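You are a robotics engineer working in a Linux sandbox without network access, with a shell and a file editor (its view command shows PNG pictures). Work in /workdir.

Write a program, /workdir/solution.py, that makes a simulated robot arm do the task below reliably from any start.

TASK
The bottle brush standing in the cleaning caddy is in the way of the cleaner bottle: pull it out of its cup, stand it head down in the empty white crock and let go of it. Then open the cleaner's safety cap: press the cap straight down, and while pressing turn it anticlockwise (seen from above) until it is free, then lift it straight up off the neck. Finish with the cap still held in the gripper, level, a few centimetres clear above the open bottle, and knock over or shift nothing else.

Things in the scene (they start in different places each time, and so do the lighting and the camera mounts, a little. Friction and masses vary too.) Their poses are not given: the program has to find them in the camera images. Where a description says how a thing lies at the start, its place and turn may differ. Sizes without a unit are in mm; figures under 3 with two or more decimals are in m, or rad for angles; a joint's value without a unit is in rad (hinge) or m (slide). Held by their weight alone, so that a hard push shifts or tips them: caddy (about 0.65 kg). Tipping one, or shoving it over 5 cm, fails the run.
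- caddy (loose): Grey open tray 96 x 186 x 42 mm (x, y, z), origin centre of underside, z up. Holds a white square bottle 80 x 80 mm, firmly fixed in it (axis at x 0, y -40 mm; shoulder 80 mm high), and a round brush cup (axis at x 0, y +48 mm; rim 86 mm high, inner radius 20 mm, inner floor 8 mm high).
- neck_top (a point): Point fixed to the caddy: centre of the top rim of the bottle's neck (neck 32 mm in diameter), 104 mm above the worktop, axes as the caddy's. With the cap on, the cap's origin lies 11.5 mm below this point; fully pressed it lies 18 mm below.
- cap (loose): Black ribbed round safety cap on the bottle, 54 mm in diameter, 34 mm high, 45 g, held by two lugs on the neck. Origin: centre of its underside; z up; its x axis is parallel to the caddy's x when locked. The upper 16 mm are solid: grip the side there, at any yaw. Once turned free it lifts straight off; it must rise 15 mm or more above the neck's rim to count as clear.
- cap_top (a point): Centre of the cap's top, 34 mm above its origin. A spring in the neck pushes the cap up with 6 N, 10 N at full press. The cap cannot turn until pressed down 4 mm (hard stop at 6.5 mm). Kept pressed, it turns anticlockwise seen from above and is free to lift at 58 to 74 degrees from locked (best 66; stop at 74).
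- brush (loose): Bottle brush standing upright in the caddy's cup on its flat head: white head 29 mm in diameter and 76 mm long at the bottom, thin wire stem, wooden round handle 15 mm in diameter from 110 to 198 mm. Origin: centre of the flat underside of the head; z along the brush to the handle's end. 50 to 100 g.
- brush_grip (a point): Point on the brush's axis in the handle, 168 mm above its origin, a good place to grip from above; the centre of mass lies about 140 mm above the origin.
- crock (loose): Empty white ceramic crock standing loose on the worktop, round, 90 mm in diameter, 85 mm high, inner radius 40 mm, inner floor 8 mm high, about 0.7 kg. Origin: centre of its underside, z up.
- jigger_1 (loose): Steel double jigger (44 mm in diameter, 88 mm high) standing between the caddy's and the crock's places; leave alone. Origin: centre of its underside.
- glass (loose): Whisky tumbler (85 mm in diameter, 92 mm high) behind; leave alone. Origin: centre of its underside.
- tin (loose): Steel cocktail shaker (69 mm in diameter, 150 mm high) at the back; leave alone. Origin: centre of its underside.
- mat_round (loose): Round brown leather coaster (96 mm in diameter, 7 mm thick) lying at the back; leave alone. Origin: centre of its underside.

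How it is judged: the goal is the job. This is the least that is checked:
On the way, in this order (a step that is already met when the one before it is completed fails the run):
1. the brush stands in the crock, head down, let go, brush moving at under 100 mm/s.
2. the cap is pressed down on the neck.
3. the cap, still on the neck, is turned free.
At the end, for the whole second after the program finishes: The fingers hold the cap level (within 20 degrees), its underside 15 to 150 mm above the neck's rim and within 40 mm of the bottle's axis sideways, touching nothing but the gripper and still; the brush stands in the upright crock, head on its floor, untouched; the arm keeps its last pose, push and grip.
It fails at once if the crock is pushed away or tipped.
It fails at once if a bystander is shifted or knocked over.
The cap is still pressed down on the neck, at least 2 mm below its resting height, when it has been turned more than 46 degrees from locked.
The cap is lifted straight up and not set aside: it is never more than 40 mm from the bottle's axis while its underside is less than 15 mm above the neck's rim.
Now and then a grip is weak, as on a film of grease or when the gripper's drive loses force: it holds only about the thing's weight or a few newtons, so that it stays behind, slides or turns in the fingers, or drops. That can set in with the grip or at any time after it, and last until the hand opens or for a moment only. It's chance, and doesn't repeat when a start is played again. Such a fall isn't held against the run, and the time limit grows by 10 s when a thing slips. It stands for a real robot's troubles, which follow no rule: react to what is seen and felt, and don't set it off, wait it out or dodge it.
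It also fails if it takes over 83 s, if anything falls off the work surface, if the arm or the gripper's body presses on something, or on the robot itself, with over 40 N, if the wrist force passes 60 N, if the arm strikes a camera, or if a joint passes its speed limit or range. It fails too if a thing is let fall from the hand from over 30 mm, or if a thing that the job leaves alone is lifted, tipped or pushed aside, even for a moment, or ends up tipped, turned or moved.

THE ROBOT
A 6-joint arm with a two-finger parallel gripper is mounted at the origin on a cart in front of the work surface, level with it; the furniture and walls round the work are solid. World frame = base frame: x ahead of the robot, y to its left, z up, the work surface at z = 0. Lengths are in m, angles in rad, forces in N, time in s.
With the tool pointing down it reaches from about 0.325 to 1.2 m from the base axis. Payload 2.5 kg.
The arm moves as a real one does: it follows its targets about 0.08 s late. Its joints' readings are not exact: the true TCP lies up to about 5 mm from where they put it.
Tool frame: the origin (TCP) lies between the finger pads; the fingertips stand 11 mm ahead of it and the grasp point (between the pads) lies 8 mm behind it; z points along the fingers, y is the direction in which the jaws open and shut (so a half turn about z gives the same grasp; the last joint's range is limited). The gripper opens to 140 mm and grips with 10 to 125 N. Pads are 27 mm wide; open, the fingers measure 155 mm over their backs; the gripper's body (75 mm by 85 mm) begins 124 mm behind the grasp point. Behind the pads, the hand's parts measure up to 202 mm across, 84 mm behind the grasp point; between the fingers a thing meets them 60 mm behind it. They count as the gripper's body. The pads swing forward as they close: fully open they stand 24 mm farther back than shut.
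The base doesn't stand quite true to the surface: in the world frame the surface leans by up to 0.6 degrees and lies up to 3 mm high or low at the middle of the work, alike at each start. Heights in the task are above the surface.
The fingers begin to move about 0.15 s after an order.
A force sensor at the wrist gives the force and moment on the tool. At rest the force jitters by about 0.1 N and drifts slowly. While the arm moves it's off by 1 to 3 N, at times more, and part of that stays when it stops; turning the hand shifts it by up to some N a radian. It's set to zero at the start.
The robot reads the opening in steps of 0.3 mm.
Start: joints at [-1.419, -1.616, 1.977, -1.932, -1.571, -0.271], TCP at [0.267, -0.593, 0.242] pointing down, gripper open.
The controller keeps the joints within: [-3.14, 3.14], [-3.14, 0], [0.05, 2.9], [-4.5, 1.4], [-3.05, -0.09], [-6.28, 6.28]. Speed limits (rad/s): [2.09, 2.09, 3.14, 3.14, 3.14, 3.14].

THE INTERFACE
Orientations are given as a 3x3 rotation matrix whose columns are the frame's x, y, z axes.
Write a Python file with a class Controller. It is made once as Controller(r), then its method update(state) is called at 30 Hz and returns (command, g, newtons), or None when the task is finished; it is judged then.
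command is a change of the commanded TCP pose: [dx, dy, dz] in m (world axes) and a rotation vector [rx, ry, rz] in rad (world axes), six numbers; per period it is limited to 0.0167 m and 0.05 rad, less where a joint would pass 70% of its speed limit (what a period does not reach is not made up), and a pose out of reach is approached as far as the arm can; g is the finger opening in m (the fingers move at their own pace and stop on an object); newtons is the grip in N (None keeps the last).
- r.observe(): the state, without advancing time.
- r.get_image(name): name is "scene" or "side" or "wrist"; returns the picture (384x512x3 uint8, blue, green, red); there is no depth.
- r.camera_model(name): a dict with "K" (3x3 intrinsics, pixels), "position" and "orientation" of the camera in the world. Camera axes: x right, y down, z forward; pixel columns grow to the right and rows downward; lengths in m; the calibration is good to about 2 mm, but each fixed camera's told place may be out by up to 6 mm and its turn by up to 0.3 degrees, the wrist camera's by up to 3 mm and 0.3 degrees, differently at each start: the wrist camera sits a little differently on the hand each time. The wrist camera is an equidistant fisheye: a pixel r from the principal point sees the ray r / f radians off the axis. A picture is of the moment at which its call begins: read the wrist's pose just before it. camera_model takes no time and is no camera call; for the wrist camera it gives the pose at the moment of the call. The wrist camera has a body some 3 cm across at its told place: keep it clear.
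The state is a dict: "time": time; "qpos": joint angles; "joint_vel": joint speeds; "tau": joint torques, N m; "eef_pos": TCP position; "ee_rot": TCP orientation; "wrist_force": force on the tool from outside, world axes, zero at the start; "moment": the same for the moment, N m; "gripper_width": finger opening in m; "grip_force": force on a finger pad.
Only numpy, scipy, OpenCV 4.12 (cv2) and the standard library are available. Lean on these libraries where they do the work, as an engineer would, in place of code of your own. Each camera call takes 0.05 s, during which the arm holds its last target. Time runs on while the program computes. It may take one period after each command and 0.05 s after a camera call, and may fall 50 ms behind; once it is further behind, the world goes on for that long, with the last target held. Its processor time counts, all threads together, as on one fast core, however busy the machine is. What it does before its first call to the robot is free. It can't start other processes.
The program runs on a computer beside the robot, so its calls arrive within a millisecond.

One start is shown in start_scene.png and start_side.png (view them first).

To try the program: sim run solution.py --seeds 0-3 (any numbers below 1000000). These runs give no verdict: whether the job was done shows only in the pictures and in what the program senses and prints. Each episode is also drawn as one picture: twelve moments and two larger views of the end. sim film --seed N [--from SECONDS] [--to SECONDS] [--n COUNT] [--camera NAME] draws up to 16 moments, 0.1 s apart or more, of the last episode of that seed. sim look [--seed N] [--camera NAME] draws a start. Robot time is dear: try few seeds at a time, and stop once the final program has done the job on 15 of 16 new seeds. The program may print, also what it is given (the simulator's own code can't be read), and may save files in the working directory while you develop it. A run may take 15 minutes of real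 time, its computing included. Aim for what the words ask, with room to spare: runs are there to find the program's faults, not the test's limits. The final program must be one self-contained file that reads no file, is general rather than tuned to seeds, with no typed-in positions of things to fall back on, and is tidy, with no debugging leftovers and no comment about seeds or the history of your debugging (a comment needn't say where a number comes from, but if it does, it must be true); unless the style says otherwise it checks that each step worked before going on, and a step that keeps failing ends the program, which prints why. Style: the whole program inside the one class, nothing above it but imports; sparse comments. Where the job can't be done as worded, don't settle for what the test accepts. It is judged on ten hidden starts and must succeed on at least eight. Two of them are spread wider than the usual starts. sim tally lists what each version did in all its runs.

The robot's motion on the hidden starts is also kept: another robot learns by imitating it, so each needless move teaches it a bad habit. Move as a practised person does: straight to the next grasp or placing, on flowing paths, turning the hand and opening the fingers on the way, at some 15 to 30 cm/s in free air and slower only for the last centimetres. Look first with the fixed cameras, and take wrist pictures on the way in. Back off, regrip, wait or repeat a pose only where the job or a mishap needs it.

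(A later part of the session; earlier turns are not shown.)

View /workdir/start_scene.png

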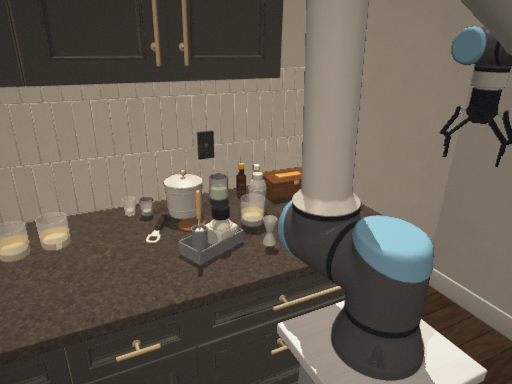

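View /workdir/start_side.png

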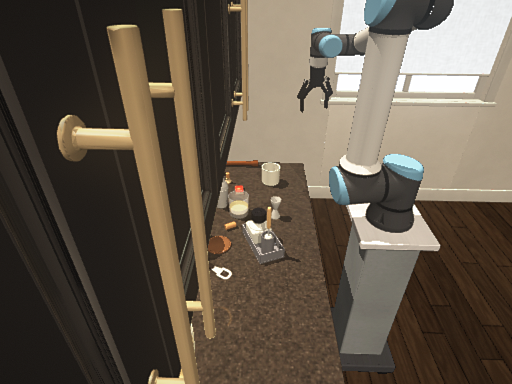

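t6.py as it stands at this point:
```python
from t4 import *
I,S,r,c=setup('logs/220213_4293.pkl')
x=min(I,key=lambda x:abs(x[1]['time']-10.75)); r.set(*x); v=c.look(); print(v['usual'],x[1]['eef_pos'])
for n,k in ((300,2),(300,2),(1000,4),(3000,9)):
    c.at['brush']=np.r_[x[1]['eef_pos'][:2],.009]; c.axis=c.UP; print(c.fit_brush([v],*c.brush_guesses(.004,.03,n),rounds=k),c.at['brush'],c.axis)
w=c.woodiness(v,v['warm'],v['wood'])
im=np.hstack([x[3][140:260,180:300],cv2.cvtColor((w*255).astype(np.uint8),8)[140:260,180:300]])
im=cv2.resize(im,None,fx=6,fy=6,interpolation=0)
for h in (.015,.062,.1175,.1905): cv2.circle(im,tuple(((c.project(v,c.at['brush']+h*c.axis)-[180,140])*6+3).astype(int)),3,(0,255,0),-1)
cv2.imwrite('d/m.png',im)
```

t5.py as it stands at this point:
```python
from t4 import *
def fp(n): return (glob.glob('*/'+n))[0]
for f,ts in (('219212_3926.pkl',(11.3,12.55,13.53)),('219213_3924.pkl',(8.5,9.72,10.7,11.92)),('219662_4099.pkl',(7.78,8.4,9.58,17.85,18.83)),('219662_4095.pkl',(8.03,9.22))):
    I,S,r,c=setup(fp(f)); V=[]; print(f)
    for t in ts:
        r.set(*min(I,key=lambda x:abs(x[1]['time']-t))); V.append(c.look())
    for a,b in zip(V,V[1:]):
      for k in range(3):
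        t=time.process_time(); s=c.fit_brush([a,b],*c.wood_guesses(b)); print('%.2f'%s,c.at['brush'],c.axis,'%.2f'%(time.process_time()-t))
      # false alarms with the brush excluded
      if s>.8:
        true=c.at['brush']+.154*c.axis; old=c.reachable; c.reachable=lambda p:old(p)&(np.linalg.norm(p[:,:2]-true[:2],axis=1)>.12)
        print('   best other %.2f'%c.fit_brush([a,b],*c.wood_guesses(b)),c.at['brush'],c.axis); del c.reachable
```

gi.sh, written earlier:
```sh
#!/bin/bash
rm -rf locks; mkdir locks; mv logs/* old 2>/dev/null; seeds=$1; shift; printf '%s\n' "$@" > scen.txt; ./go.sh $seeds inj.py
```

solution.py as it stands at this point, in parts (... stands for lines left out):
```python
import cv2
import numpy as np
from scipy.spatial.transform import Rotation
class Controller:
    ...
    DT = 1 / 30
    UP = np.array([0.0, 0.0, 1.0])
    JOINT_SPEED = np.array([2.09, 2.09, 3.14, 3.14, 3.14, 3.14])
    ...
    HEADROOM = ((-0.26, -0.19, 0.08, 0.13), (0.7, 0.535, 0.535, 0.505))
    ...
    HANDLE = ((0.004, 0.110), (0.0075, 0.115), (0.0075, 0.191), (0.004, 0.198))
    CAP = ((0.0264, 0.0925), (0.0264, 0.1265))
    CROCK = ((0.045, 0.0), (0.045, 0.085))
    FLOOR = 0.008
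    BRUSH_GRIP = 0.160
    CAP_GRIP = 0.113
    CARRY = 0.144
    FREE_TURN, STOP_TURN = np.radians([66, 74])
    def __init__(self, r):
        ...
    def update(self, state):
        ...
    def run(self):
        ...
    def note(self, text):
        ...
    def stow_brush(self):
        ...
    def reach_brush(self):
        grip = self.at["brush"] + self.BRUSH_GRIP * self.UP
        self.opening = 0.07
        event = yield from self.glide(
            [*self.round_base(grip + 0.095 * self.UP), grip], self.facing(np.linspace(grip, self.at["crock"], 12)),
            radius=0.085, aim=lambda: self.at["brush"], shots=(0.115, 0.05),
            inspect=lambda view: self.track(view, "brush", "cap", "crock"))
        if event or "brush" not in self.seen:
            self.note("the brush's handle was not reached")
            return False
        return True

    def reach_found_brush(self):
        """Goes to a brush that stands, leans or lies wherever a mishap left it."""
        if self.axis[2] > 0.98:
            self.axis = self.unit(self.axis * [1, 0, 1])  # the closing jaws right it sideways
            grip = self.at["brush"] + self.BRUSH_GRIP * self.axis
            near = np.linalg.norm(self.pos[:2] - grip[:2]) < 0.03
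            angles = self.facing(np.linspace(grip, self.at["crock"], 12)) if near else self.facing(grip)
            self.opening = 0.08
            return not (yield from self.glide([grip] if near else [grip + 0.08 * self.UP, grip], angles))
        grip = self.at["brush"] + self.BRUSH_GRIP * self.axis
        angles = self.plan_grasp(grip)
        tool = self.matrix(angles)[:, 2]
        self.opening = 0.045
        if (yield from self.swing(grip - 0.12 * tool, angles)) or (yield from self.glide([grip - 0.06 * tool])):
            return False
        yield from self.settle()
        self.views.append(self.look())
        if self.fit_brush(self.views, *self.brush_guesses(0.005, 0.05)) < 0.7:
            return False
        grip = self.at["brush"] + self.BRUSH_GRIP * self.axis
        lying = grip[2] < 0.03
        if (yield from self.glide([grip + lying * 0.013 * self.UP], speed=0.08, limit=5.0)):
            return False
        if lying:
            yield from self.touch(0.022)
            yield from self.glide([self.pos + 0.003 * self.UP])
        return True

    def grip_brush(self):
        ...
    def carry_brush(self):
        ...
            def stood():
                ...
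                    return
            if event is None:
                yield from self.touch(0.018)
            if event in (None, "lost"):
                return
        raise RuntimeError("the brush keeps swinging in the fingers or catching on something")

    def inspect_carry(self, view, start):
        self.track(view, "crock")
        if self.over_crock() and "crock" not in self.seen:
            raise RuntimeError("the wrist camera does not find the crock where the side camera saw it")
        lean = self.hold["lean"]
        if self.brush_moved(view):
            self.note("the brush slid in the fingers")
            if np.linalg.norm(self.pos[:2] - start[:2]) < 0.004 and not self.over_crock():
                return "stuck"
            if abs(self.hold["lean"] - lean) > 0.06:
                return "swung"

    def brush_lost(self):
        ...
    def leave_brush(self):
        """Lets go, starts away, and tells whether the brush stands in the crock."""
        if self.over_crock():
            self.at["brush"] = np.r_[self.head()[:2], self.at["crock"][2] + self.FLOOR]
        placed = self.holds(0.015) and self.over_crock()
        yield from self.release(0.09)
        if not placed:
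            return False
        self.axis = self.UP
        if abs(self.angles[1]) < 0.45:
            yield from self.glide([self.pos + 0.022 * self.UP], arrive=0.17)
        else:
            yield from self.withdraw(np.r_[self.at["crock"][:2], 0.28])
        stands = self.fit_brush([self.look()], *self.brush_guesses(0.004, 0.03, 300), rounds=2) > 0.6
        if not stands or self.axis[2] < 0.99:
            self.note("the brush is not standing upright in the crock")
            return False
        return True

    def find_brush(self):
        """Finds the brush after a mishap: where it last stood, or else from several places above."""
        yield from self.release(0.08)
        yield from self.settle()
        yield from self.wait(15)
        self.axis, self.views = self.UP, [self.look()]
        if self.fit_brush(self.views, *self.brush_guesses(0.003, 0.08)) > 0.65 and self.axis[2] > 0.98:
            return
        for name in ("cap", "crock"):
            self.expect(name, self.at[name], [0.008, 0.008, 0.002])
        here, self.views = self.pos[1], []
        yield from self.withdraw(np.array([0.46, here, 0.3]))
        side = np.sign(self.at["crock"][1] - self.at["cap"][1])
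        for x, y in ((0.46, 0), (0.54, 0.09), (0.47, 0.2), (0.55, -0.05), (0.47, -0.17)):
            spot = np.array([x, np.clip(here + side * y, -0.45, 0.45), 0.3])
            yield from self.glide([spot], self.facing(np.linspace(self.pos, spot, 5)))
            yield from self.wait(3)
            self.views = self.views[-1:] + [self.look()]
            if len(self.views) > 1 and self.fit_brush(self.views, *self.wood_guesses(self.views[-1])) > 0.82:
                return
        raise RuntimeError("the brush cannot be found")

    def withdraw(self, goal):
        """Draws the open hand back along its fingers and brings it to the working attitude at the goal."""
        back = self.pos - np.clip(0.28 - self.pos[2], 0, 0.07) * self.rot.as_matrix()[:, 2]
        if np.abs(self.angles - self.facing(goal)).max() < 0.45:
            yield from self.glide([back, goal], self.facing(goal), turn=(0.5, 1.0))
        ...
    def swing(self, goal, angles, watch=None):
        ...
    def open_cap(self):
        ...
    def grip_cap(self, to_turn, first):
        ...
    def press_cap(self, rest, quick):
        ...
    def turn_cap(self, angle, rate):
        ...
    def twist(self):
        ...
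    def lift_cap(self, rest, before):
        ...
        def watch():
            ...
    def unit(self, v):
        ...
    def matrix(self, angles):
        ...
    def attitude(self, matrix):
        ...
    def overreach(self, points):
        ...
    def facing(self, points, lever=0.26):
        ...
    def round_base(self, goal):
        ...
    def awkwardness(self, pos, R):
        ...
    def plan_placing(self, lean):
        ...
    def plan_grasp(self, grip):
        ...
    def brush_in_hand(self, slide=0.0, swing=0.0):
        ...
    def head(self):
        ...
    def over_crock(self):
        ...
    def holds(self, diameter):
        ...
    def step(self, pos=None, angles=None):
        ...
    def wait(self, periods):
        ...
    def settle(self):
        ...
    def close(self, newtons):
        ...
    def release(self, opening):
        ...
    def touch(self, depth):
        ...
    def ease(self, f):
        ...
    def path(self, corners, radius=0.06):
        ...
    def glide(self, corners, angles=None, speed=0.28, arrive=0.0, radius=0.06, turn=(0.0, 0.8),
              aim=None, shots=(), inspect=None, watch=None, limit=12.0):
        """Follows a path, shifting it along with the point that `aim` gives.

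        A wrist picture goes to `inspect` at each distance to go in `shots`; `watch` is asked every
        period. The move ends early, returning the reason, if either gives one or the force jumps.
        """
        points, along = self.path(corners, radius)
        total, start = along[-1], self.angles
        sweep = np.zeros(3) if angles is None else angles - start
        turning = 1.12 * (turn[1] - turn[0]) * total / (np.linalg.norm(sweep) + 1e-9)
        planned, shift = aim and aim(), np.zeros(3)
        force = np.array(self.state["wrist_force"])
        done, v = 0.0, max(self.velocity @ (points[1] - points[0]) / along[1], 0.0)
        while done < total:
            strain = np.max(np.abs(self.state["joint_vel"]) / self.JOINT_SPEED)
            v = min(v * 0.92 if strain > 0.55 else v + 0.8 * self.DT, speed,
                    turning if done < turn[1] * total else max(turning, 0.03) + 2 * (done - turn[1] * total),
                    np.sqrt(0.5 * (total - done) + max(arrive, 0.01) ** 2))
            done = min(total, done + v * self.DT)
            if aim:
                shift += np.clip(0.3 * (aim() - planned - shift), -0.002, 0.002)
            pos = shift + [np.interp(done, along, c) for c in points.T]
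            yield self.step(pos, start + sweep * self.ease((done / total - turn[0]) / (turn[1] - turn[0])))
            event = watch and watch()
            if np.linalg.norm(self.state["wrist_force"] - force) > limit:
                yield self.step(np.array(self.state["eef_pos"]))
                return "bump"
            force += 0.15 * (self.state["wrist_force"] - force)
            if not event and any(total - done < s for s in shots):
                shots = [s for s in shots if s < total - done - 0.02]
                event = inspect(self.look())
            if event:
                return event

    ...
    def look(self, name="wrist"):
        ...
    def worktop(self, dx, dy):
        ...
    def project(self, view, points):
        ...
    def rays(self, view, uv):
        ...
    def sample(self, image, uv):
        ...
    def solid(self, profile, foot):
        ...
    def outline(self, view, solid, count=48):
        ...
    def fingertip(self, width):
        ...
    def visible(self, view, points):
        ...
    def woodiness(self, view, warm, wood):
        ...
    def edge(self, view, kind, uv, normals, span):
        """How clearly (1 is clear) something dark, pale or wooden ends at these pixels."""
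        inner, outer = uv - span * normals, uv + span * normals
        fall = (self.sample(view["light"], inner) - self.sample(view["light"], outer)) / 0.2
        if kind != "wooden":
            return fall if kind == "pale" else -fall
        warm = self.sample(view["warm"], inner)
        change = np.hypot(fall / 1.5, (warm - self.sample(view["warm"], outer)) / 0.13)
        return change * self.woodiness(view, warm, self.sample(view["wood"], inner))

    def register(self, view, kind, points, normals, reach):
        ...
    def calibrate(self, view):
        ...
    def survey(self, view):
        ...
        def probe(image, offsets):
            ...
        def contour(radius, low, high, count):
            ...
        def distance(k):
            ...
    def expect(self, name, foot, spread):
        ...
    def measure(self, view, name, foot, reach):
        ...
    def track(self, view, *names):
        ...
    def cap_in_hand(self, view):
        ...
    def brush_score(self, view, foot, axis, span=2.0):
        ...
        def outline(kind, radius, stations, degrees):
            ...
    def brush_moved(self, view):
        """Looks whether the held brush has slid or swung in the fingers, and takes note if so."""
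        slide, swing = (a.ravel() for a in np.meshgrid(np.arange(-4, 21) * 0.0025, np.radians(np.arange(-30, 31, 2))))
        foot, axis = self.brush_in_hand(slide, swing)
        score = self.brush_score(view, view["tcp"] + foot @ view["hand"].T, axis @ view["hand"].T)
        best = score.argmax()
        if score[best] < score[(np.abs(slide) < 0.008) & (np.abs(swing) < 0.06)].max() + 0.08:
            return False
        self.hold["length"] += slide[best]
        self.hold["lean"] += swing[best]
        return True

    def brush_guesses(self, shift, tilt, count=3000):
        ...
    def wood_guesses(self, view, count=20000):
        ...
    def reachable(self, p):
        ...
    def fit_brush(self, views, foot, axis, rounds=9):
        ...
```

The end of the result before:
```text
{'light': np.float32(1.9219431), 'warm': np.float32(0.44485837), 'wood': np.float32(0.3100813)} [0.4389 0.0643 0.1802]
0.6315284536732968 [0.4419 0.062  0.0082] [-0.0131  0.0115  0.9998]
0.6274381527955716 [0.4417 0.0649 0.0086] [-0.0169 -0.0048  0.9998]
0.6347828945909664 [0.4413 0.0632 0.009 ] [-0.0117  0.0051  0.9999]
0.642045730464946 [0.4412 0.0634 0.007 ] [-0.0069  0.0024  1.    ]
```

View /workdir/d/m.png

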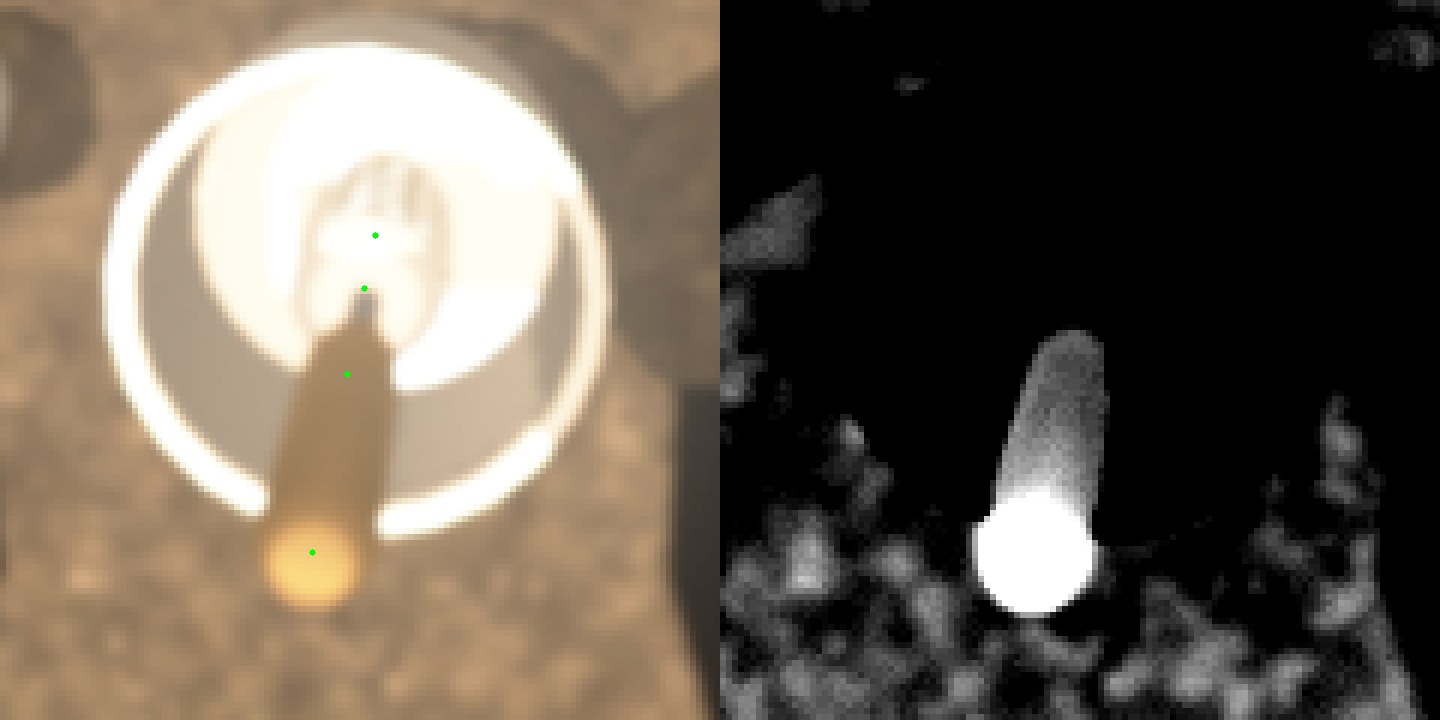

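```bash
cd /workdir; python3 - <<'E'
s=open('solution.py').read()
def rep(a,b):
    global s
    assert s.count(a)==1,(a,s.count(a)); s=s.replace(a,b)
rep('''        change = np.hypot(fall / 1.5, (warm - self.sample(view["warm"], outer)) / 0.13)
        return change * self.woodiness(view, warm, self.sample(view["wood"], inner))
''','''        warmer = (warm - self.sample(view["warm"], outer)) / 0.13
        washed_out = np.clip(0.4 * warmer, 0, 0.6) * (np.abs(warm - view["usual"]["warm"] - 0.1) < 0.12)
        wooden = self.woodiness(view, warm, self.sample(view["wood"], inner))
        return np.hypot(fall / 1.5, warmer) * np.maximum(wooden, washed_out)
''')
rep("rounds=2) > 0.6","rounds=2) > 0.55")
rep('''if np.linalg.norm(self.state["wrist_force"] - force) > limit:''','''if (force - self.state["wrist_force"]) @ self.unit(self.velocity) > limit:''')
rep("or the force jumps.","or something resists.")
rep("self.glide([self.pos + 0.003 * self.UP])","self.glide([self.pos + 0.0045 * self.UP])")
rep('''        angles = self.plan_grasp(grip)
''','''        beside = (self.at["crock"] - grip) * [1, 1, 0]
        if grip[2] < 0.06 and np.linalg.norm(beside) < 0.09 and np.linalg.norm(np.cross(beside, self.axis)) > 0.035:
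            raise RuntimeError("the brush's handle lies against the crock, with no room for a finger")
        angles = self.plan_grasp(grip)
''')
rep('''            self.views = self.views[-1:] + [self.look()]
            if len(self.views) > 1 and self.fit_brush(self.views, *self.wood_guesses(self.views[-1])) > 0.82:
                return
        raise RuntimeError("the brush cannot be found")
''','''            self.views = self.views[-1:] + [self.look()]
            self.track(self.views[-1], "cap", "crock")
            if len(self.views) > 1 and self.fit_brush(self.views, *self.wood_guesses(self.views[-1])) > 0.82:
                break
        else:
            raise RuntimeError("the brush cannot be found")
        if "crock" not in self.seen:
            yield from self.withdraw(np.r_[self.at["crock"][:2], 0.3])
            self.track(self.look(), "crock")
''')
rep('''    def inspect_carry(self, view, start):
        self.track(view, "crock")
''','''    def inspect_carry(self, view, start):
        if abs(self.angles[1]) < 0.45:
            self.track(view, "crock")
''')
open('solution.py','w').write(s)
E
export OPENBLAS_NUM_THREADS=1; python3 t6.py; sed -i 's/range(3)/range(1)/' t5.py; python3 t5.py;  python3 t4.py | grep -E "True|stands|pkl|brush"
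```

```text
{'light': np.float32(1.9219431), 'warm': np.float32(0.44485837), 'wood': np.float32(0.3100813)} [0.4389 0.0643 0.1802]
0.7579328221600093 [0.4393 0.064  0.0094] [-0.0011 -0.0011  1.    ]
0.7383862830747083 [0.4402 0.0642 0.009 ] [-0.0077 -0.0008  1.    ]
0.7613698333662766 [0.4413 0.0636 0.0077] [-0.0106  0.0006  0.9999]
0.770511255666003 [0.4397 0.0629 0.0079] [-0.0014  0.0063  1.    ]
219212_3926.pkl
1.00 [ 0.4564 -0.1335  0.0192] [-0.1159 -0.1322  0.9844] 0.85
   best other 0.70 [ 0.5992 -0.5924  0.0312] [-0.2647  0.964   0.024 ]
1.01 [ 0.4583 -0.1392  0.0024] [-0.1218 -0.092   0.9883] 0.80
   best other 0.64 [ 0.4222 -0.4807  0.1057] [ 0.9001  0.2142 -0.3793]
219213_3924.pkl
0.95 [0.5264 0.1895 0.0169] [0.0035 0.0029 1.    ] 0.73
   best other 0.66 [ 0.7278 -0.1592  0.0293] [-0.4038  0.2778  0.8717]
0.96 [0.5376 0.2008 0.0109] [-0.0756 -0.0847  0.9935] 0.74
   best other 0.66 [0.5659 0.0017 0.0459] [ 0.7027  0.6476 -0.2948]
1.00 [0.5306 0.1924 0.0085] [-0.0166 -0.0097  0.9998] 0.71
   best other 0.71 [ 0.7264 -0.3201  0.0082] [-0.4018  0.7018  0.5882]
219662_4099.pkl
0.94 [ 0.2967 -0.031   0.0556] [ 0.7939 -0.5944 -0.1281] 0.83
   best other 0.78 [ 0.7636 -0.2846  0.0656] [-0.6097  0.3963  0.6864]
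0.99 [ 0.2953 -0.0349  0.0099] [ 0.8069 -0.5877  0.0586] 0.81
   best other 0.62 [ 0.7537 -0.4676  0.0636] [-0.9343  0.2516 -0.2527]
0.82 [ 0.2959 -0.0307  0.0223] [ 0.7847 -0.6034 -0.1424] 0.93
   best other 0.67 [0.7892 0.2083 0.0186] [-0.7206 -0.692  -0.0428]
0.67 [ 0.5846  0.0368 -0.0016] [-0.0467 -0.6884  0.7238] 0.82
219662_4095.pkl
0.99 [0.5306 0.0906 0.022 ] [-0.1742 -0.9051  0.3878] 0.80
   best other 0.65 [ 0.5564 -0.0169  0.0659] [ 0.6716  0.6278 -0.3935]
old/217430_1687.pkl [ 2.2279 -1.4969 -1.2015]
  3.48 brush [527.1014 285.0621   8.7335] q0.80 0.45772952
  3.83 brush [527.0815 283.1568   5.7106] q0.74 0.4522673
  stands 0.12902957870865964 [0. 0. 1.] t 0.011
old/217431_1686.pkl [ 1.2914  1.139  -0.2698]
  3.22 brush [426.6598 148.545    7.9839] q0.82 0.5106421
  3.57 brush [426.7725 147.8673   7.3252] q0.76 0.5081043
  stands 0.019594138575160167 [0. 0. 1.] t 0.019
old/219045_3814.pkl [ 1.5728 -0.9225  0.5364]
  3.60 brush [402.5044 370.7165  10.4801] q0.88 0.46928352
  3.98 brush [404.9892 370.9169   6.7058] q0.82 0.46950454
  stands 0.9243646049633755 [-0.0019 -0.0069  1.    ] t 0.011
old/219045_3815.pkl [ 1.2522  0.5885 -1.32  ]
  2.28 brush [ 464.0932 -197.3714    2.1033] q0.69 0.51768327
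  stands 0.8470265059181643 [0.026  0.0083 0.9996] t 0.011
old/219045_3816.pkl [-1.1961 -1.8749 -0.2085]
  2.42 brush [ 479.7595 -114.3164    4.7857] q0.70 0.45779526
  stands 0.8796608386470024 [ 0.0161 -0.0054  0.9999] t 0.014
old/219212_3926.pkl [-0.4556 -1.0429 -2.6952]
  2.47 brush [ 457.5309 -136.0709    1.8631] q0.86 0.46737468
  4.02 True [ 0.796   0.2676 50.      2.    ] t 0.010
  stands 1.0018828129478685 [-0.0017 -0.0112  0.9999] t 0.012
  7.83 True [ 0.857   0.3566 42.5     0.    ] t 0.008
  stands 0.8708029450863587 [-0.1093 -0.0367  0.9933] t 0.013
old/219212_3928.pkl [ 0.3136 -1.8178  1.4719]
  2.51 brush [ 439.3047 -107.2469    2.1598] q0.79 0.4325104
  stands 0.8919440422732722 [-0.0002 -0.0026  1.    ] t 0.010
old/219213_3922.pkl [-0.0578 -0.9021  0.5116]
  3.85 brush [486.4728 338.1246   1.8178] q0.84 0.42827857
  stands 0.8725610905234417 [ 0.001  -0.0033  1.    ] t 0.011
old/219213_3924.pkl [-2.2043 -1.6023 -1.8879]
  3.38 brush [531.5981 190.8796   1.3615] q0.81 0.518216
  stands 0.8825359535720226 [-0.0075  0.0017  1.    ] t 0.011
  stands 0.8338031461510014 [-0.036  -0.0115  0.9993] t 0.017
old/219662_4095.pkl [ 0.3937 -0.3174 -0.0539]
  3.20 brush [553.5545 233.4166   6.9652] q0.88 0.45847416
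  3.58 brush [554.0433 232.2154   5.5979] q0.78 0.45425427
  stands 0.5796379748297572 [0. 0. 1.] t 0.011
  stands 0.16204411358024318 [0. 0. 1.] t 0.010
old/219662_4097.pkl [ 0.8144  0.0138 -0.1699]
  2.52 brush [441.8974 -57.0492   1.5262] q0.87 0.52728724
  stands 0.8936016363422908 [-0.0011 -0.0011  1.    ] t 0.012
old/219662_4099.pkl [-0.1232 -2.2728 -0.1235]
  3.47 brush [495.3329 302.1083   6.6743] q0.84 0.45570216
  3.82 brush [495.1546 299.1915   1.6819] q0.79 0.45751527
  stands 0.1633273703862889 [0. 0. 1.] t 0.016
old/219662_4101.pkl [ 1.7348  1.0431 -2.0822]
  2.25 brush [ 482.6112 -304.4356    1.6549] q0.72 0.50945723
  stands 0.8997920555393734 [-0.0011 -0.0011  1.    ] t 0.012
  14.27 True [ 0.2998  0.2148 -7.5    24.    ] t 0.007
  stands 0.044318134150200306 [0. 0. 1.] t 0.011
old/220076_4260.pkl [-0.1232 -2.2728 -0.1235]
  3.47 brush [495.3329 302.1083   6.6743] q0.84 0.45570216
  3.82 brush [495.1546 299.1915   1.6819] q0.79 0.45751527
  stands 0.23486994990804172 [0. 0. 1.] t 0.011
  41.61 True [ 0.6149  0.0921 -5.     -8.    ] t 0.008
logs/220213_4290.pkl [-0.9369 -0.5011  0.9402]
  2.62 brush [529.0171 -74.8337   0.1287] q0.81 0.4138737
  stands 0.8775230391433747 [ 0.0123 -0.0017  0.9999] t 0.011
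logs/220213_4292.pkl [-0.0356 -2.6587  0.2559]
  2.18 brush [ 411.7934 -316.4421    2.4539] q0.87 0.40589356
  stands 0.24434205966561307 [0. 0. 1.] t 0.015
logs/220213_4293.pkl [-0.1506  1.9824  1.1453]
  2.42 brush [ 471.9935 -155.5319    1.3566] q0.79 0.45683143
  3.93 True [ 0.616   0.2801 50.      0.    ] t 0.012
  stands 0.7596461014221392 [-0.01    0.0056  0.9999] t 0.012
logs/220213_4294.pkl [ 1.2106 -1.5543 -0.4461]
  3.40 brush [410.4984 309.4039   4.5023] q0.87 0.47561282
  3.78 brush [411.0288 307.8742   3.0301] q0.89 0.4749906
  stands 0.8591351498387004 [0.0054 0.0109 0.9999] t 0.011
```

```bash
cd /workdir; python3 - <<'E'
s=open('solution.py').read()
def rep(a,b):
    global s
    assert s.count(a)==1,(a,s.count(a)); s=s.replace(a,b)
rep("shots=(0.115, 0.05)","shots=(0.095, 0.045)")
rep("        if score[best] < score[(np.abs(slide) < 0.008) & (np.abs(swing) < 0.06)].max() + 0.08:\n",
"        steady = (np.abs(slide) < 0.008) & (np.abs(swing) < 0.06)\n        if score[best] < max(score[steady].max() + 0.08, 0.5):\n")
open('solution.py','w').write(s)
E
sed -n 1,520p solution.py
```

```bash
cd /workdir; ./gi.sh 9 "carry 1.3 10"
```

```text
import cv2
import numpy as np
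from scipy.spatial.transform import Rotation


class Controller:
    """Moves the brush to the crock, then presses, turns and lifts the cap.

    The job is a generator that yields one command per period. The hand's attitude is kept as
    (roll, lean, yaw); at yaw -pi the wrist camera is on the robot's side of the hand.
    """

    DT = 1 / 30
    UP = np.array([0.0, 0.0, 1.0])
    JOINT_SPEED = np.array([2.09, 2.09, 3.14, 3.14, 3.14, 3.14])
    # How far out (x) an upright wrist may go, along y, before it nears the wall cabinet or its handles.
    HEADROOM = ((-0.26, -0.19, 0.08, 0.13), (0.7, 0.535, 0.535, 0.505))

    # Profiles as (radius, height above the thing's foot); the cap's foot is on the worktop.
    HANDLE = ((0.004, 0.110), (0.0075, 0.115), (0.0075, 0.191), (0.004, 0.198))
    CAP = ((0.0264, 0.0925), (0.0264, 0.1265))
    CROCK = ((0.045, 0.0), (0.045, 0.085))
    FLOOR = 0.008
    BRUSH_GRIP = 0.160
    CAP_GRIP = 0.113
    CARRY = 0.144
    FREE_TURN, STOP_TURN = np.radians([66, 74])

    def __init__(self, r):
        cv2.setNumThreads(0)
        self.r = r
        self.state = r.observe()
        self.pos = np.array(self.state["eef_pos"])
        self.rot = Rotation.from_matrix(self.state["ee_rot"])
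        self.angles = self.attitude(self.rot.as_matrix())
        self.velocity = np.zeros(3)
        self.opening, self.grip = 0.14, 20.0
        self.mount = np.zeros(3)
        self.at, self.cov, self.seen = {}, {}, set()
        self.axis = self.UP
        self.hold, self.views = None, []
        self.random = np.random.default_rng(0)
        self.job = self.run()

    def update(self, state):
        self.state = state
        try:
            return next(self.job, None)
        except RuntimeError as reason:
            print(f"Stopped: {reason}")
            return None

    # The job

    def run(self):
        self.survey(self.look("side"))
        self.calibrate(self.look())
        yield from self.stow_brush()
        yield from self.open_cap()

    def note(self, text):
        print(f"{self.state['time']:.1f} s: {text}")

    def stow_brush(self):
        for attempt in range(5):
            if attempt:
                yield from self.find_brush()
            reach = self.reach_found_brush() if attempt else self.reach_brush()
            if (yield from reach) and (yield from self.grip_brush()):
                yield from self.carry_brush()
                if (yield from self.leave_brush()):
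                    return
        raise RuntimeError("the brush could not be stood in the crock")

    def reach_brush(self):
        grip = self.at["brush"] + self.BRUSH_GRIP * self.UP
        self.opening = 0.07
        event = yield from self.glide(
            [*self.round_base(grip + 0.095 * self.UP), grip], self.facing(np.linspace(grip, self.at["crock"], 12)),
            radius=0.085, aim=lambda: self.at["brush"], shots=(0.095, 0.045),
            inspect=lambda view: self.track(view, "brush", "cap", "crock"))
        if event or "brush" not in self.seen:
            self.note("the brush's handle was not reached")
            return False
        return True

    def reach_found_brush(self):
        """Goes to a brush that stands, leans or lies wherever a mishap left it."""
        if self.axis[2] > 0.98:
            self.axis = self.unit(self.axis * [1, 0, 1])  # the closing jaws right it sideways
            grip = self.at["brush"] + self.BRUSH_GRIP * self.axis
            near = np.linalg.norm(self.pos[:2] - grip[:2]) < 0.03
            angles = self.facing(np.linspace(grip, self.at["crock"], 12)) if near else self.facing(grip)
            self.opening = 0.08
            return not (yield from self.glide([grip] if near else [grip + 0.08 * self.UP, grip], angles))
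        grip = self.at["brush"] + self.BRUSH_GRIP * self.axis
        beside = (self.at["crock"] - grip) * [1, 1, 0]
        if grip[2] < 0.06 and np.linalg.norm(beside) < 0.09 and np.linalg.norm(np.cross(beside, self.axis)) > 0.035:
            raise RuntimeError("the brush's handle lies against the crock, with no room for a finger")
        angles = self.plan_grasp(grip)
        tool = self.matrix(angles)[:, 2]
        self.opening = 0.045
        if (yield from self.swing(grip - 0.12 * tool, angles)) or (yield from self.glide([grip - 0.06 * tool])):
            return False
        yield from self.settle()
        self.views.append(self.look())
        if self.fit_brush(self.views, *self.brush_guesses(0.005, 0.05)) < 0.7:
            return False
        grip = self.at["brush"] + self.BRUSH_GRIP * self.axis
        lying = grip[2] < 0.03
        if (yield from self.glide([grip + lying * 0.013 * self.UP], speed=0.08, limit=5.0)):
            return False
        if lying:
            yield from self.touch(0.022)
            yield from self.glide([self.pos + 0.0045 * self.UP])
        return True

    def grip_brush(self):
        yield from self.close(22.0)
        if not self.holds(0.015):
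            self.note("the fingers missed the brush")
            return False
        R = self.rot.as_matrix()
        axis = self.axis @ R
        point = (self.at["brush"] + self.BRUSH_GRIP * self.axis - self.pos) @ R * [1, 0, 1]
        self.hold = dict(point=point, length=self.BRUSH_GRIP, lean=np.arctan2(-axis[0], -axis[2]))
        return True

    def carry_brush(self):
        """Takes the brush to the crock's floor, or back into its cup if it slides on the way out."""
        start, upright = self.pos.copy(), self.axis[2] > 0.98
        for attempt in range(4):
            angles = self.plan_placing(self.hold["lean"])[0]

            def stood():
                return self.at["crock"] + self.FLOOR * self.UP - self.matrix(angles) @ self.brush_in_hand()[0]

            height = stood()[2] + self.CARRY
            if attempt or self.over_crock():
                height = max(self.pos[2], stood()[2] + (0.025 if self.over_crock() else 0.1))
            above = np.r_[stood()[:2], height]
            change = np.abs(angles - self.angles).max()
            if self.over_crock() and change > 0.05:
                event = yield from self.glide([self.pos + 0.015 * self.UP, above], angles, speed=0.1,
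                                              turn=(0.15, 1.0), watch=self.brush_lost)
            elif change > 0.25:
                event = yield from self.glide([np.r_[self.pos[:2], min(height, self.pos[2] + 0.11)]], speed=0.2,
                                              watch=self.brush_lost)
                event = event or (yield from self.swing(above, angles, self.brush_lost))
            else:
                event = None
            if event:
                return
            lifted = np.r_[self.pos[:2], height]
            corners = [lifted, above, stood() + 0.005 * self.UP]
            first_look = self.path(corners)[1][-1] - (0.085 if upright and not attempt else 0.0)
            event = yield from self.glide(corners, angles, arrive=0.015, turn=(0.25, 0.7), aim=stood, limit=7.0,
                                          shots=(first_look, 0.2, 0.1), watch=self.brush_lost,
                                          inspect=lambda view: self.inspect_carry(view, start))
            if event == "stuck":
                slide = max(self.hold["length"] - self.BRUSH_GRIP, 0)
                event = yield from self.glide([start + (slide + 0.003) * self.UP], arrive=0.015, limit=7.0)
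                if not event:
                    yield from self.touch(0.012)
                return
            if event == "bump":
                yield from self.settle()
                self.brush_moved(self.look())
                if self.over_crock() and self.head()[2] < self.at["crock"][2] + 0.025:
                    return
            if event is None:
                yield from self.touch(0.018)
            if event in (None, "lost"):
                return
        raise RuntimeError("the brush keeps swinging in the fingers or catching on something")

    def inspect_carry(self, view, start):
        if abs(self.angles[1]) < 0.45:
            self.track(view, "crock")
        if self.over_crock() and "crock" not in self.seen:
            raise RuntimeError("the wrist camera does not find the crock where the side camera saw it")
        lean = self.hold["lean"]
        if self.brush_moved(view):
            self.note("the brush slid in the fingers")
            if np.linalg.norm(self.pos[:2] - start[:2]) < 0.004 and not self.over_crock():
                return "stuck"
            if abs(self.hold["lean"] - lean) > 0.06:
                return "swung"

    def brush_lost(self):
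        if not self.holds(0.015):
            self.note("the brush slipped out of the fingers")
            return "lost"

    def leave_brush(self):
        """Lets go, starts away, and tells whether the brush stands in the crock."""
        if self.over_crock():
            self.at["brush"] = np.r_[self.head()[:2], self.at["crock"][2] + self.FLOOR]
        placed = self.holds(0.015) and self.over_crock()
        yield from self.release(0.09)
        if not placed:
            return False
        self.axis = self.UP
        if abs(self.angles[1]) < 0.45:
            yield from self.glide([self.pos + 0.022 * self.UP], arrive=0.17)
        else:
            yield from self.withdraw(np.r_[self.at["crock"][:2], 0.28])
        stands = self.fit_brush([self.look()], *self.brush_guesses(0.004, 0.03, 300), rounds=2) > 0.55
        if not stands or self.axis[2] < 0.99:
            self.note("the brush is not standing upright in the crock")
            return False
        return True

    def find_brush(self):
        """Finds the brush after a mishap: where it last stood, or else from several places above."""
        yield from self.release(0.08)
        yield from self.settle()
        yield from self.wait(15)
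        self.axis, self.views = self.UP, [self.look()]
        if self.fit_brush(self.views, *self.brush_guesses(0.003, 0.08)) > 0.65 and self.axis[2] > 0.98:
            return
        for name in ("cap", "crock"):
            self.expect(name, self.at[name], [0.008, 0.008, 0.002])
        here, self.views = self.pos[1], []
        yield from self.withdraw(np.array([0.46, here, 0.3]))
        side = np.sign(self.at["crock"][1] - self.at["cap"][1])
        for x, y in ((0.46, 0), (0.54, 0.09), (0.47, 0.2), (0.55, -0.05), (0.47, -0.17)):
            spot = np.array([x, np.clip(here + side * y, -0.45, 0.45), 0.3])
            yield from self.glide([spot], self.facing(np.linspace(self.pos, spot, 5)))
            yield from self.wait(3)
            self.views = self.views[-1:] + [self.look()]
            self.track(self.views[-1], "cap", "crock")
            if len(self.views) > 1 and self.fit_brush(self.views, *self.wood_guesses(self.views[-1])) > 0.82:
                break
        else:
            raise RuntimeError("the brush cannot be found")
        if "crock" not in self.seen:
            yield from self.withdraw(np.r_[self.at["crock"][:2], 0.3])
            self.track(self.look(), "crock")

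    def withdraw(self, goal):
        """Draws the open hand back along its fingers and brings it to the working attitude at the goal."""
        back = self.pos - np.clip(0.28 - self.pos[2], 0, 0.07) * self.rot.as_matrix()[:, 2]
        if np.abs(self.angles - self.facing(goal)).max() < 0.45:
            yield from self.glide([back, goal], self.facing(goal), turn=(0.5, 1.0))
        else:
            yield from self.glide([back, np.r_[back[:2], max(back[2], min(0.26, back[2] + 0.09))]])
            yield from self.swing(goal, self.facing(goal))

    def swing(self, goal, angles, watch=None):
        """Goes to the goal with a large turn of the hand, made upright and well clear of the cabinet."""
        height = max(goal[2], 0.28)
        for spot, attitude, turn in (([0.45, self.pos[1], height], [np.pi, 0, self.angles[2]], (0.5, 1.0)),
                                     ([0.45, goal[1], height], [np.pi, 0, angles[2]], (0.0, 1.0)),
                                     (goal, angles, (0.0, 0.6))):
            if event := (yield from self.glide([np.array(spot)], np.array(attitude), speed=0.2, turn=turn, watch=watch)):
                return event
        yield from self.settle()

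    def open_cap(self):
        turned, sure = 0.0, True
        for attempt in range(6):
            if attempt:
                yield from self.release(0.085)
            to_turn = self.FREE_TURN - turned if sure else self.STOP_TURN + 0.15
            to_turn = to_turn if to_turn > 0.05 else 0.0
            rest = yield from self.grip_cap(to_turn, first=not attempt)
            if not self.holds(0.054):
                self.note("the fingers missed the cap")
                continue
            before = self.cap_in_hand(self.look())
            if to_turn:
                if not (yield from self.press_cap(rest, 0.0 if turned else 0.0055)):
                    self.note("the cap slid in the fingers while being pressed")
                    continue
                angle, event = yield from self.turn_cap(to_turn, 1.1 if sure else 0.45)
                turned += angle
                if event == "stop" and (turned > 0.9 or not sure):
                    yield from self.turn_cap(self.FREE_TURN - self.STOP_TURN, 0.45)
                    turned, sure = self.FREE_TURN, True
                elif event:
                    self.note("the cap slipped or jammed while being turned")
                    continue
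            event = yield from self.lift_cap(rest, before)
            if not event:
                return
            self.note(f"the cap was not lifted clear: {event}")
            sure = event != "caught"
        raise RuntimeError("the cap could not be taken off")

    def grip_cap(self, to_turn, first):
        """Grips so that the turn ends at the same yaw each time; returns the unloaded force."""
        grip = self.at["cap"] + self.CAP_GRIP * self.UP
        angles = self.facing(grip + [0.01, 0, 0], 0.32) + [0, 0, self.FREE_TURN / 2 - to_turn]
        self.opening = 0.09
        if first:
            self.expect("cap", self.at["cap"], np.sqrt(np.diag(self.cov["cap"])) + [0.002, 0.002, 0])
            corners = [np.r_[self.pos[:2], max(self.pos[2] + 0.01, 0.24)], grip + 0.095 * self.UP, grip]
            event = yield from self.glide(corners, angles, turn=(0.12, 0.8), aim=lambda: self.at["cap"],
                                          shots=(0.17, 0.085, 0.04),
                                          inspect=lambda view: self.track(view, "cap"))
        else:
            yield from self.wait(4)
            self.expect("cap", self.at["cap"], [0.004, 0.004, 0.0005])
            self.track(self.look(), "cap")
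            grip = self.at["cap"] + self.CAP_GRIP * self.UP
            event = "cap" in self.seen and (yield from self.glide([grip], angles, speed=0.1))
        if event:
            raise RuntimeError("the hand met something on its way to the cap")
        if "cap" not in self.seen:
            raise RuntimeError("the cap is not to be seen on the bottle")
        self.opening = 0.0
        yield from self.wait(4)
        rest = self.state["wrist_force"][2]
        yield from self.close(60.0)
        return rest

    def press_cap(self, rest, quick):
        """Presses to the hard stop, where the force jumps above the spring's 10 N."""
        top = self.pos[2]
        while (depth := top - self.pos[2]) < 0.013:
            yield self.step(self.pos - (0.0006 if depth < quick else 0.0003) * self.UP)
            force = self.state["wrist_force"][2] - rest
            if force > 13.5:
                yield self.step(np.r_[self.pos[:2], self.state["eef_pos"][2]])
                yield from self.wait(3)
                return True
            if depth > 0.006 and force < 3.0:
                break
        return False

    def turn_cap(self, angle, rate):
        """Turns about the vertical; returns the angle made and what, if anything, cut it short."""
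        start, twist, count = self.angles, self.twist(), int(abs(angle) / rate / self.DT) + 6
        forces = [self.state["wrist_force"][2]]
        for f in np.arange(1, count + 4) / count:
            yield self.step(angles=start + [0, 0, angle * self.ease(f)])
            forces.append(self.state["wrist_force"][2])
            pressed = min(forces[:4])
            event = None
            if max(forces[-2:]) < pressed - 3.0:
                event = "slip"
            elif np.sign(angle) * (twist - self.twist()) > 0.22 + (angle < 0):
                event = "stop"
            if event:
                yaw = self.attitude(self.state["ee_rot"])[2]
                yield self.step(angles=np.r_[start[:2], yaw])
                return yaw - start[2], event
        return angle, None

    def twist(self):
        return -np.dot(self.state["moment"], np.array(self.state["ee_rot"])[:, 2])

    def lift_cap(self, rest, before):
        """Lifts straight up to 30 mm above the rim; returns what went wrong, if anything."""
        def watch():
            if not self.holds(0.054):
                return "lost"
            if self.state["wrist_force"][2] < rest - 4.0:
                return "caught"

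        grip = np.r_[self.pos[:2], self.at["cap"][2] + self.CAP_GRIP]
        event = yield from self.glide([grip + 0.007 * self.UP], speed=0.04, arrive=0.04, limit=25.0, watch=watch)
        event = event or (yield from self.glide([grip + 0.042 * self.UP], speed=0.1, watch=watch))
        if not event:
            yield from self.wait(5)
            after = self.cap_in_hand(self.look())
            slid = before is not None and (after is None or np.linalg.norm(after - before) > 2.5)
            event = watch() or ("sliding" if slid or self.state["grip_force"] < 0.4 * self.grip else None)
        if event == "caught":
            yield from self.glide([grip], speed=0.04)
        elif event == "sliding":
            yield from self.glide([grip + 0.004 * self.UP], speed=0.08, limit=4.0,
                                  watch=lambda: not self.holds(0.054))
        return event

    # Grasp geometry

    def unit(self, v):
        return v / (np.linalg.norm(v, axis=-1, keepdims=True) + 1e-12)

    def matrix(self, angles):
        return Rotation.from_euler("xyz", angles).as_matrix()

    def attitude(self, matrix):
        """Euler angles, with the yaw wound so that the last joint stays within its range."""
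        angles = Rotation.from_matrix(matrix).as_euler("xyz")
        return (angles - [0, -np.pi, -5.6]) % (2 * np.pi) + [0, -np.pi, -5.6]

    def overreach(self, points):
        return points[..., 0] - np.interp(points[..., 1], *self.HEADROOM)

    def facing(self, points, lever=0.26):
        """The working attitude, leaning towards the robot as far as the cabinet demands there."""
        return np.array([np.pi, np.arcsin(np.clip(np.max(self.overreach(points)) / lever, 0, 0.4)), -np.pi])

    def round_base(self, goal):
        """Corners to the goal that bow outwards if the straight line passes close to the base."""
        line = np.linspace(self.pos, goal, 11)[2:-2]
        radius = np.hypot(line[:, 0], line[:, 1])
        if radius.min() > 0.41 or np.linalg.norm(goal - self.pos) < 0.6:
            return [goal]
        scale = 0.43 / radius.min()
        return [line[radius.argmin()] * [scale, scale, 1], goal]

    def awkwardness(self, pos, R):
        """How far the wrist's parts reach into the cabinet, the things on the worktop or the base."""
        tool = R[:, :, 2]
        wrist = pos - 0.348 * tool
        radius = np.hypot(wrist[:, 0], wrist[:, 1])
        plane = np.arctan2(wrist[:, 1], wrist[:, 0]) - np.arcsin(np.minimum(0.174 / radius, 1))
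        link = np.cross(np.c_[-np.sin(plane), np.cos(plane), 0 * plane], tool)
        bend = np.linalg.norm(link, axis=1)
        camera = pos + R @ [0.081, 0.015, -0.212]
        parts = np.stack([camera, pos - 0.23 * tool, wrist, wrist + 0.12 * link / bend[:, None]])
        cabinet = np.minimum(self.overreach(parts) - 0.015, parts[..., 2] - 0.41)
        faults = [cabinet.max(0), 0.19 - parts[..., 2].min(0), 0.3 - radius, 0.3 - bend]
        return np.clip(faults, 0, None).sum(0)

    def plan_placing(self, lean):
        """The attitude, and its cost, in which a brush held at this lean stands over the crock."""
        options = np.array([[np.pi, lean, yaw] for yaw in -np.pi + np.radians(np.arange(-130, 140, 10))])
        R = self.matrix(options)
        cost = 0.004 * np.abs(options[:, 2] + np.pi)
        if not -0.02 < lean < 0.45:
            for height in (self.FLOOR, self.CARRY):
                cost += self.awkwardness(self.at["crock"] + (height + self.BRUSH_GRIP) * self.UP, R)
        return options[cost.argmin()], cost.min()

    def plan_grasp(self, grip):
        """An attitude for a fallen or leaning brush from which it can also be stood up."""
        tilt, heading = np.meshgrid(np.radians([5, 15, 25]), np.radians(np.arange(0, 360, 15)))
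        tool = -np.stack([np.tan(tilt) * np.cos(heading), np.tan(tilt) * np.sin(heading), 1 + 0 * tilt], -1)
        tool = np.tile((tool * np.cos(tilt)[..., None]).reshape(-1, 3), (2, 1))
        jaw = self.unit(np.cross(tool, self.axis)) * np.repeat([1, -1], tilt.size)[:, None]
        R = np.stack([np.cross(jaw, tool), jaw, tool], -1)
        lean = np.arctan2(-R[:, :, 0] @ self.axis, -tool @ self.axis)
        leans = np.radians(np.arange(-120, 121, 10))
        fault = np.interp(lean, leans, [self.plan_placing(a)[1] for a in leans])
        fault += sum(self.awkwardness(p, R) for p in (grip, grip + 0.11 * self.UP, grip - 0.12 * tool))
        cost = fault + 0.01 * np.abs(lean) + 0.03 * (1 + tool[:, 2])
        cost += np.abs(jaw[:, 2]) * (0.15 if grip[2] < 0.04 else 0.01)
        if fault[cost.argmin()] > 0.04:
            raise RuntimeError("the brush lies where the hand cannot safely pick it up")
        return self.attitude(R[cost.argmin()])

    def brush_in_hand(self, slide=0.0, swing=0.0):
        """The held brush's foot and axis in the tool frame."""
        lean = self.hold["lean"] + swing
        axis = np.stack([-np.sin(lean), 0 * lean, -np.cos(lean)], -1)
        return self.hold["point"] - np.expand_dims(self.hold["length"] + slide, -1) * axis, axis

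    def head(self):
        return self.state["eef_pos"] + self.state["ee_rot"] @ self.brush_in_hand()[0]

    def over_crock(self):
        return np.linalg.norm(self.head()[:2] - self.at["crock"][:2]) < 0.038

    def holds(self, diameter):
        return -0.007 < self.state["gripper_width"] - diameter < 0.005

    # Motion

    def step(self, pos=None, angles=None):
        if angles is not None:
            self.angles = angles
        move = np.zeros(3) if pos is None else pos - self.pos
        turn = (Rotation.from_euler("xyz", self.angles) * self.rot.inv()).as_rotvec()
        move = move * min(1, 0.016 / (np.linalg.norm(move) + 1e-12))
        turn = turn * min(1, 0.049 / (np.linalg.norm(turn) + 1e-12))
        self.pos, self.velocity = self.pos + move, move / self.DT
        self.rot = Rotation.from_rotvec(turn) * self.rot
        return np.r_[move, turn], self.opening, self.grip

    def wait(self, periods):
        for _ in range(periods):
            yield self.step()

    def settle(self):
        """Comes to rest and takes up any motion that the arm's own limits cut off."""
        yield from self.wait(7)
        self.pos = np.array(self.state["eef_pos"])
        self.rot = Rotation.from_matrix(self.state["ee_rot"])

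    def close(self, newtons):
        self.opening, self.grip = 0.0, newtons
        widths = []
        while len(widths) < 30:
            yield self.step()
            widths.append(self.state["gripper_width"])
            if len(widths) > 1 and widths[-2] - widths[-1] < 0.0005 and self.state["grip_force"] > newtons / 2:
                return

    def release(self, opening):
        self.opening = opening
        enough = min(self.state["gripper_width"] + 0.015, opening - 0.002)
        for _ in range(20):
            yield self.step()
            if self.state["gripper_width"] > enough:
                return

    def touch(self, depth):
        """Creeps down until something bears on the hand, then takes the load off again."""
        bottom, forces = self.pos[2] - depth, []
        while self.pos[2] > bottom:
            yield self.step(self.pos - 0.0005 * self.UP)
            forces.append(self.state["wrist_force"][2])
            if forces[-1] > np.median(forces[-12:]) + 3.0:
                yield self.step(np.r_[self.pos[:2], self.state["eef_pos"][2] + 0.0001])
                return

    def ease(self, f):
        """Rises from 0 to 1 at a steady rate, with smooth ramps over the first and last fifth."""
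        f = np.clip(f, 0, 1)
        return (f - 0.1 + (max(0.2 - f, 0) ** 2 - max(f - 0.8, 0) ** 2) / 0.4) / 0.8

    def path(self, corners, radius=0.06):
        """A polyline from here through the corners, which are rounded off."""
        points = [self.pos]
        for corner in corners[:-1]:
```

```text
seed 9: ran (74.2 s, 0.83 s of it while the program computed)
  peaks (forces smoothed over 0.04 s; joint_speed as a share of its limit): {'wrist_N': 23.44, 'joint_speed': 0.63}
  printed:
    SCEN carry 1.3 10
    LOG /workdir/logs/220853_4465.pkl
    {'brush': [0.494, 0.318, 0.008], 'cap': [0.462, 0.23, 0.0], 'crock': [0.494, -0.178, 0.0]}
       6.18 INJECT
    6.8 s: the brush slipped out of the fingers
       7.78 fit(1) 0.17 [0.4932 0.2994 0.0081] [0. 0. 1.]
       9.62 fit(2) 0.97 [0.3428 0.0315 0.054 ] [ 0.5713 -0.8024 -0.1727]
       grasp [ 0.4342 -0.0968  0.0264] [183.  25. -54.]
       15.06 fit(3) 0.87 [ 0.3445  0.0354 -0.0038] [ 0.5563 -0.8154  0.1602]
       17.46 touch after 20.3 mm lean 24.9
       19.06 fit(1) -0.00 [ 0.3445  0.0354 -0.0038] [0. 0. 1.]
       25.23 fit(2) 0.97 [0.3427 0.0354 0.0217] [ 0.5593 -0.8285  0.0259]
       grasp [ 0.4322 -0.0972  0.0258] [181.  15. -56.]
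       30.57 fit(3) 0.97 [ 0.3464  0.0346 -0.0048] [ 0.5345 -0.8215  0.1987]
       32.92 touch after 22.0 mm lean 15.0
       hold {'point': array([-0.0012, -0.    , -0.0043]), 'length': np.float64(0.15), 'lean': np.float64(-1.2489767504541638)}
    40.5 s: the brush slid in the fingers
       47.25 fit(1) 0.20 [ 0.4835 -0.1885  0.0095] [0. 0. 1.]
    47.2 s: the brush is not standing upright in the crock
       48.07 fit(1) 0.48 [ 0.4835 -0.1885  0.0095] [0. 0. 1.]
       49.93 fit(2) 0.86 [ 0.5139 -0.2144  0.0358] [-0.5808  0.5664  0.5847]
       grasp [ 0.421  -0.1238  0.1294] [180. -15. -44.]
       55.23 fit(3) 0.87 [ 0.5118 -0.215   0.034 ] [-0.5649  0.566   0.6004]
       63.60 touch after 7.1 mm lean 38.1
       66.83 fit(1) 0.71 [ 0.4927 -0.1877  0.0143] [ 0.0601 -0.0214  0.998 ]
       inhand [239.1286 228.1428]
       70.45 press 6.2 mm, F 9.0 True
       71.78 turn 66.0 None
       inhand [238.989  227.9162]
seed 9 drawn, picture: /workdir/pics/film_33_9.png
1 run
```

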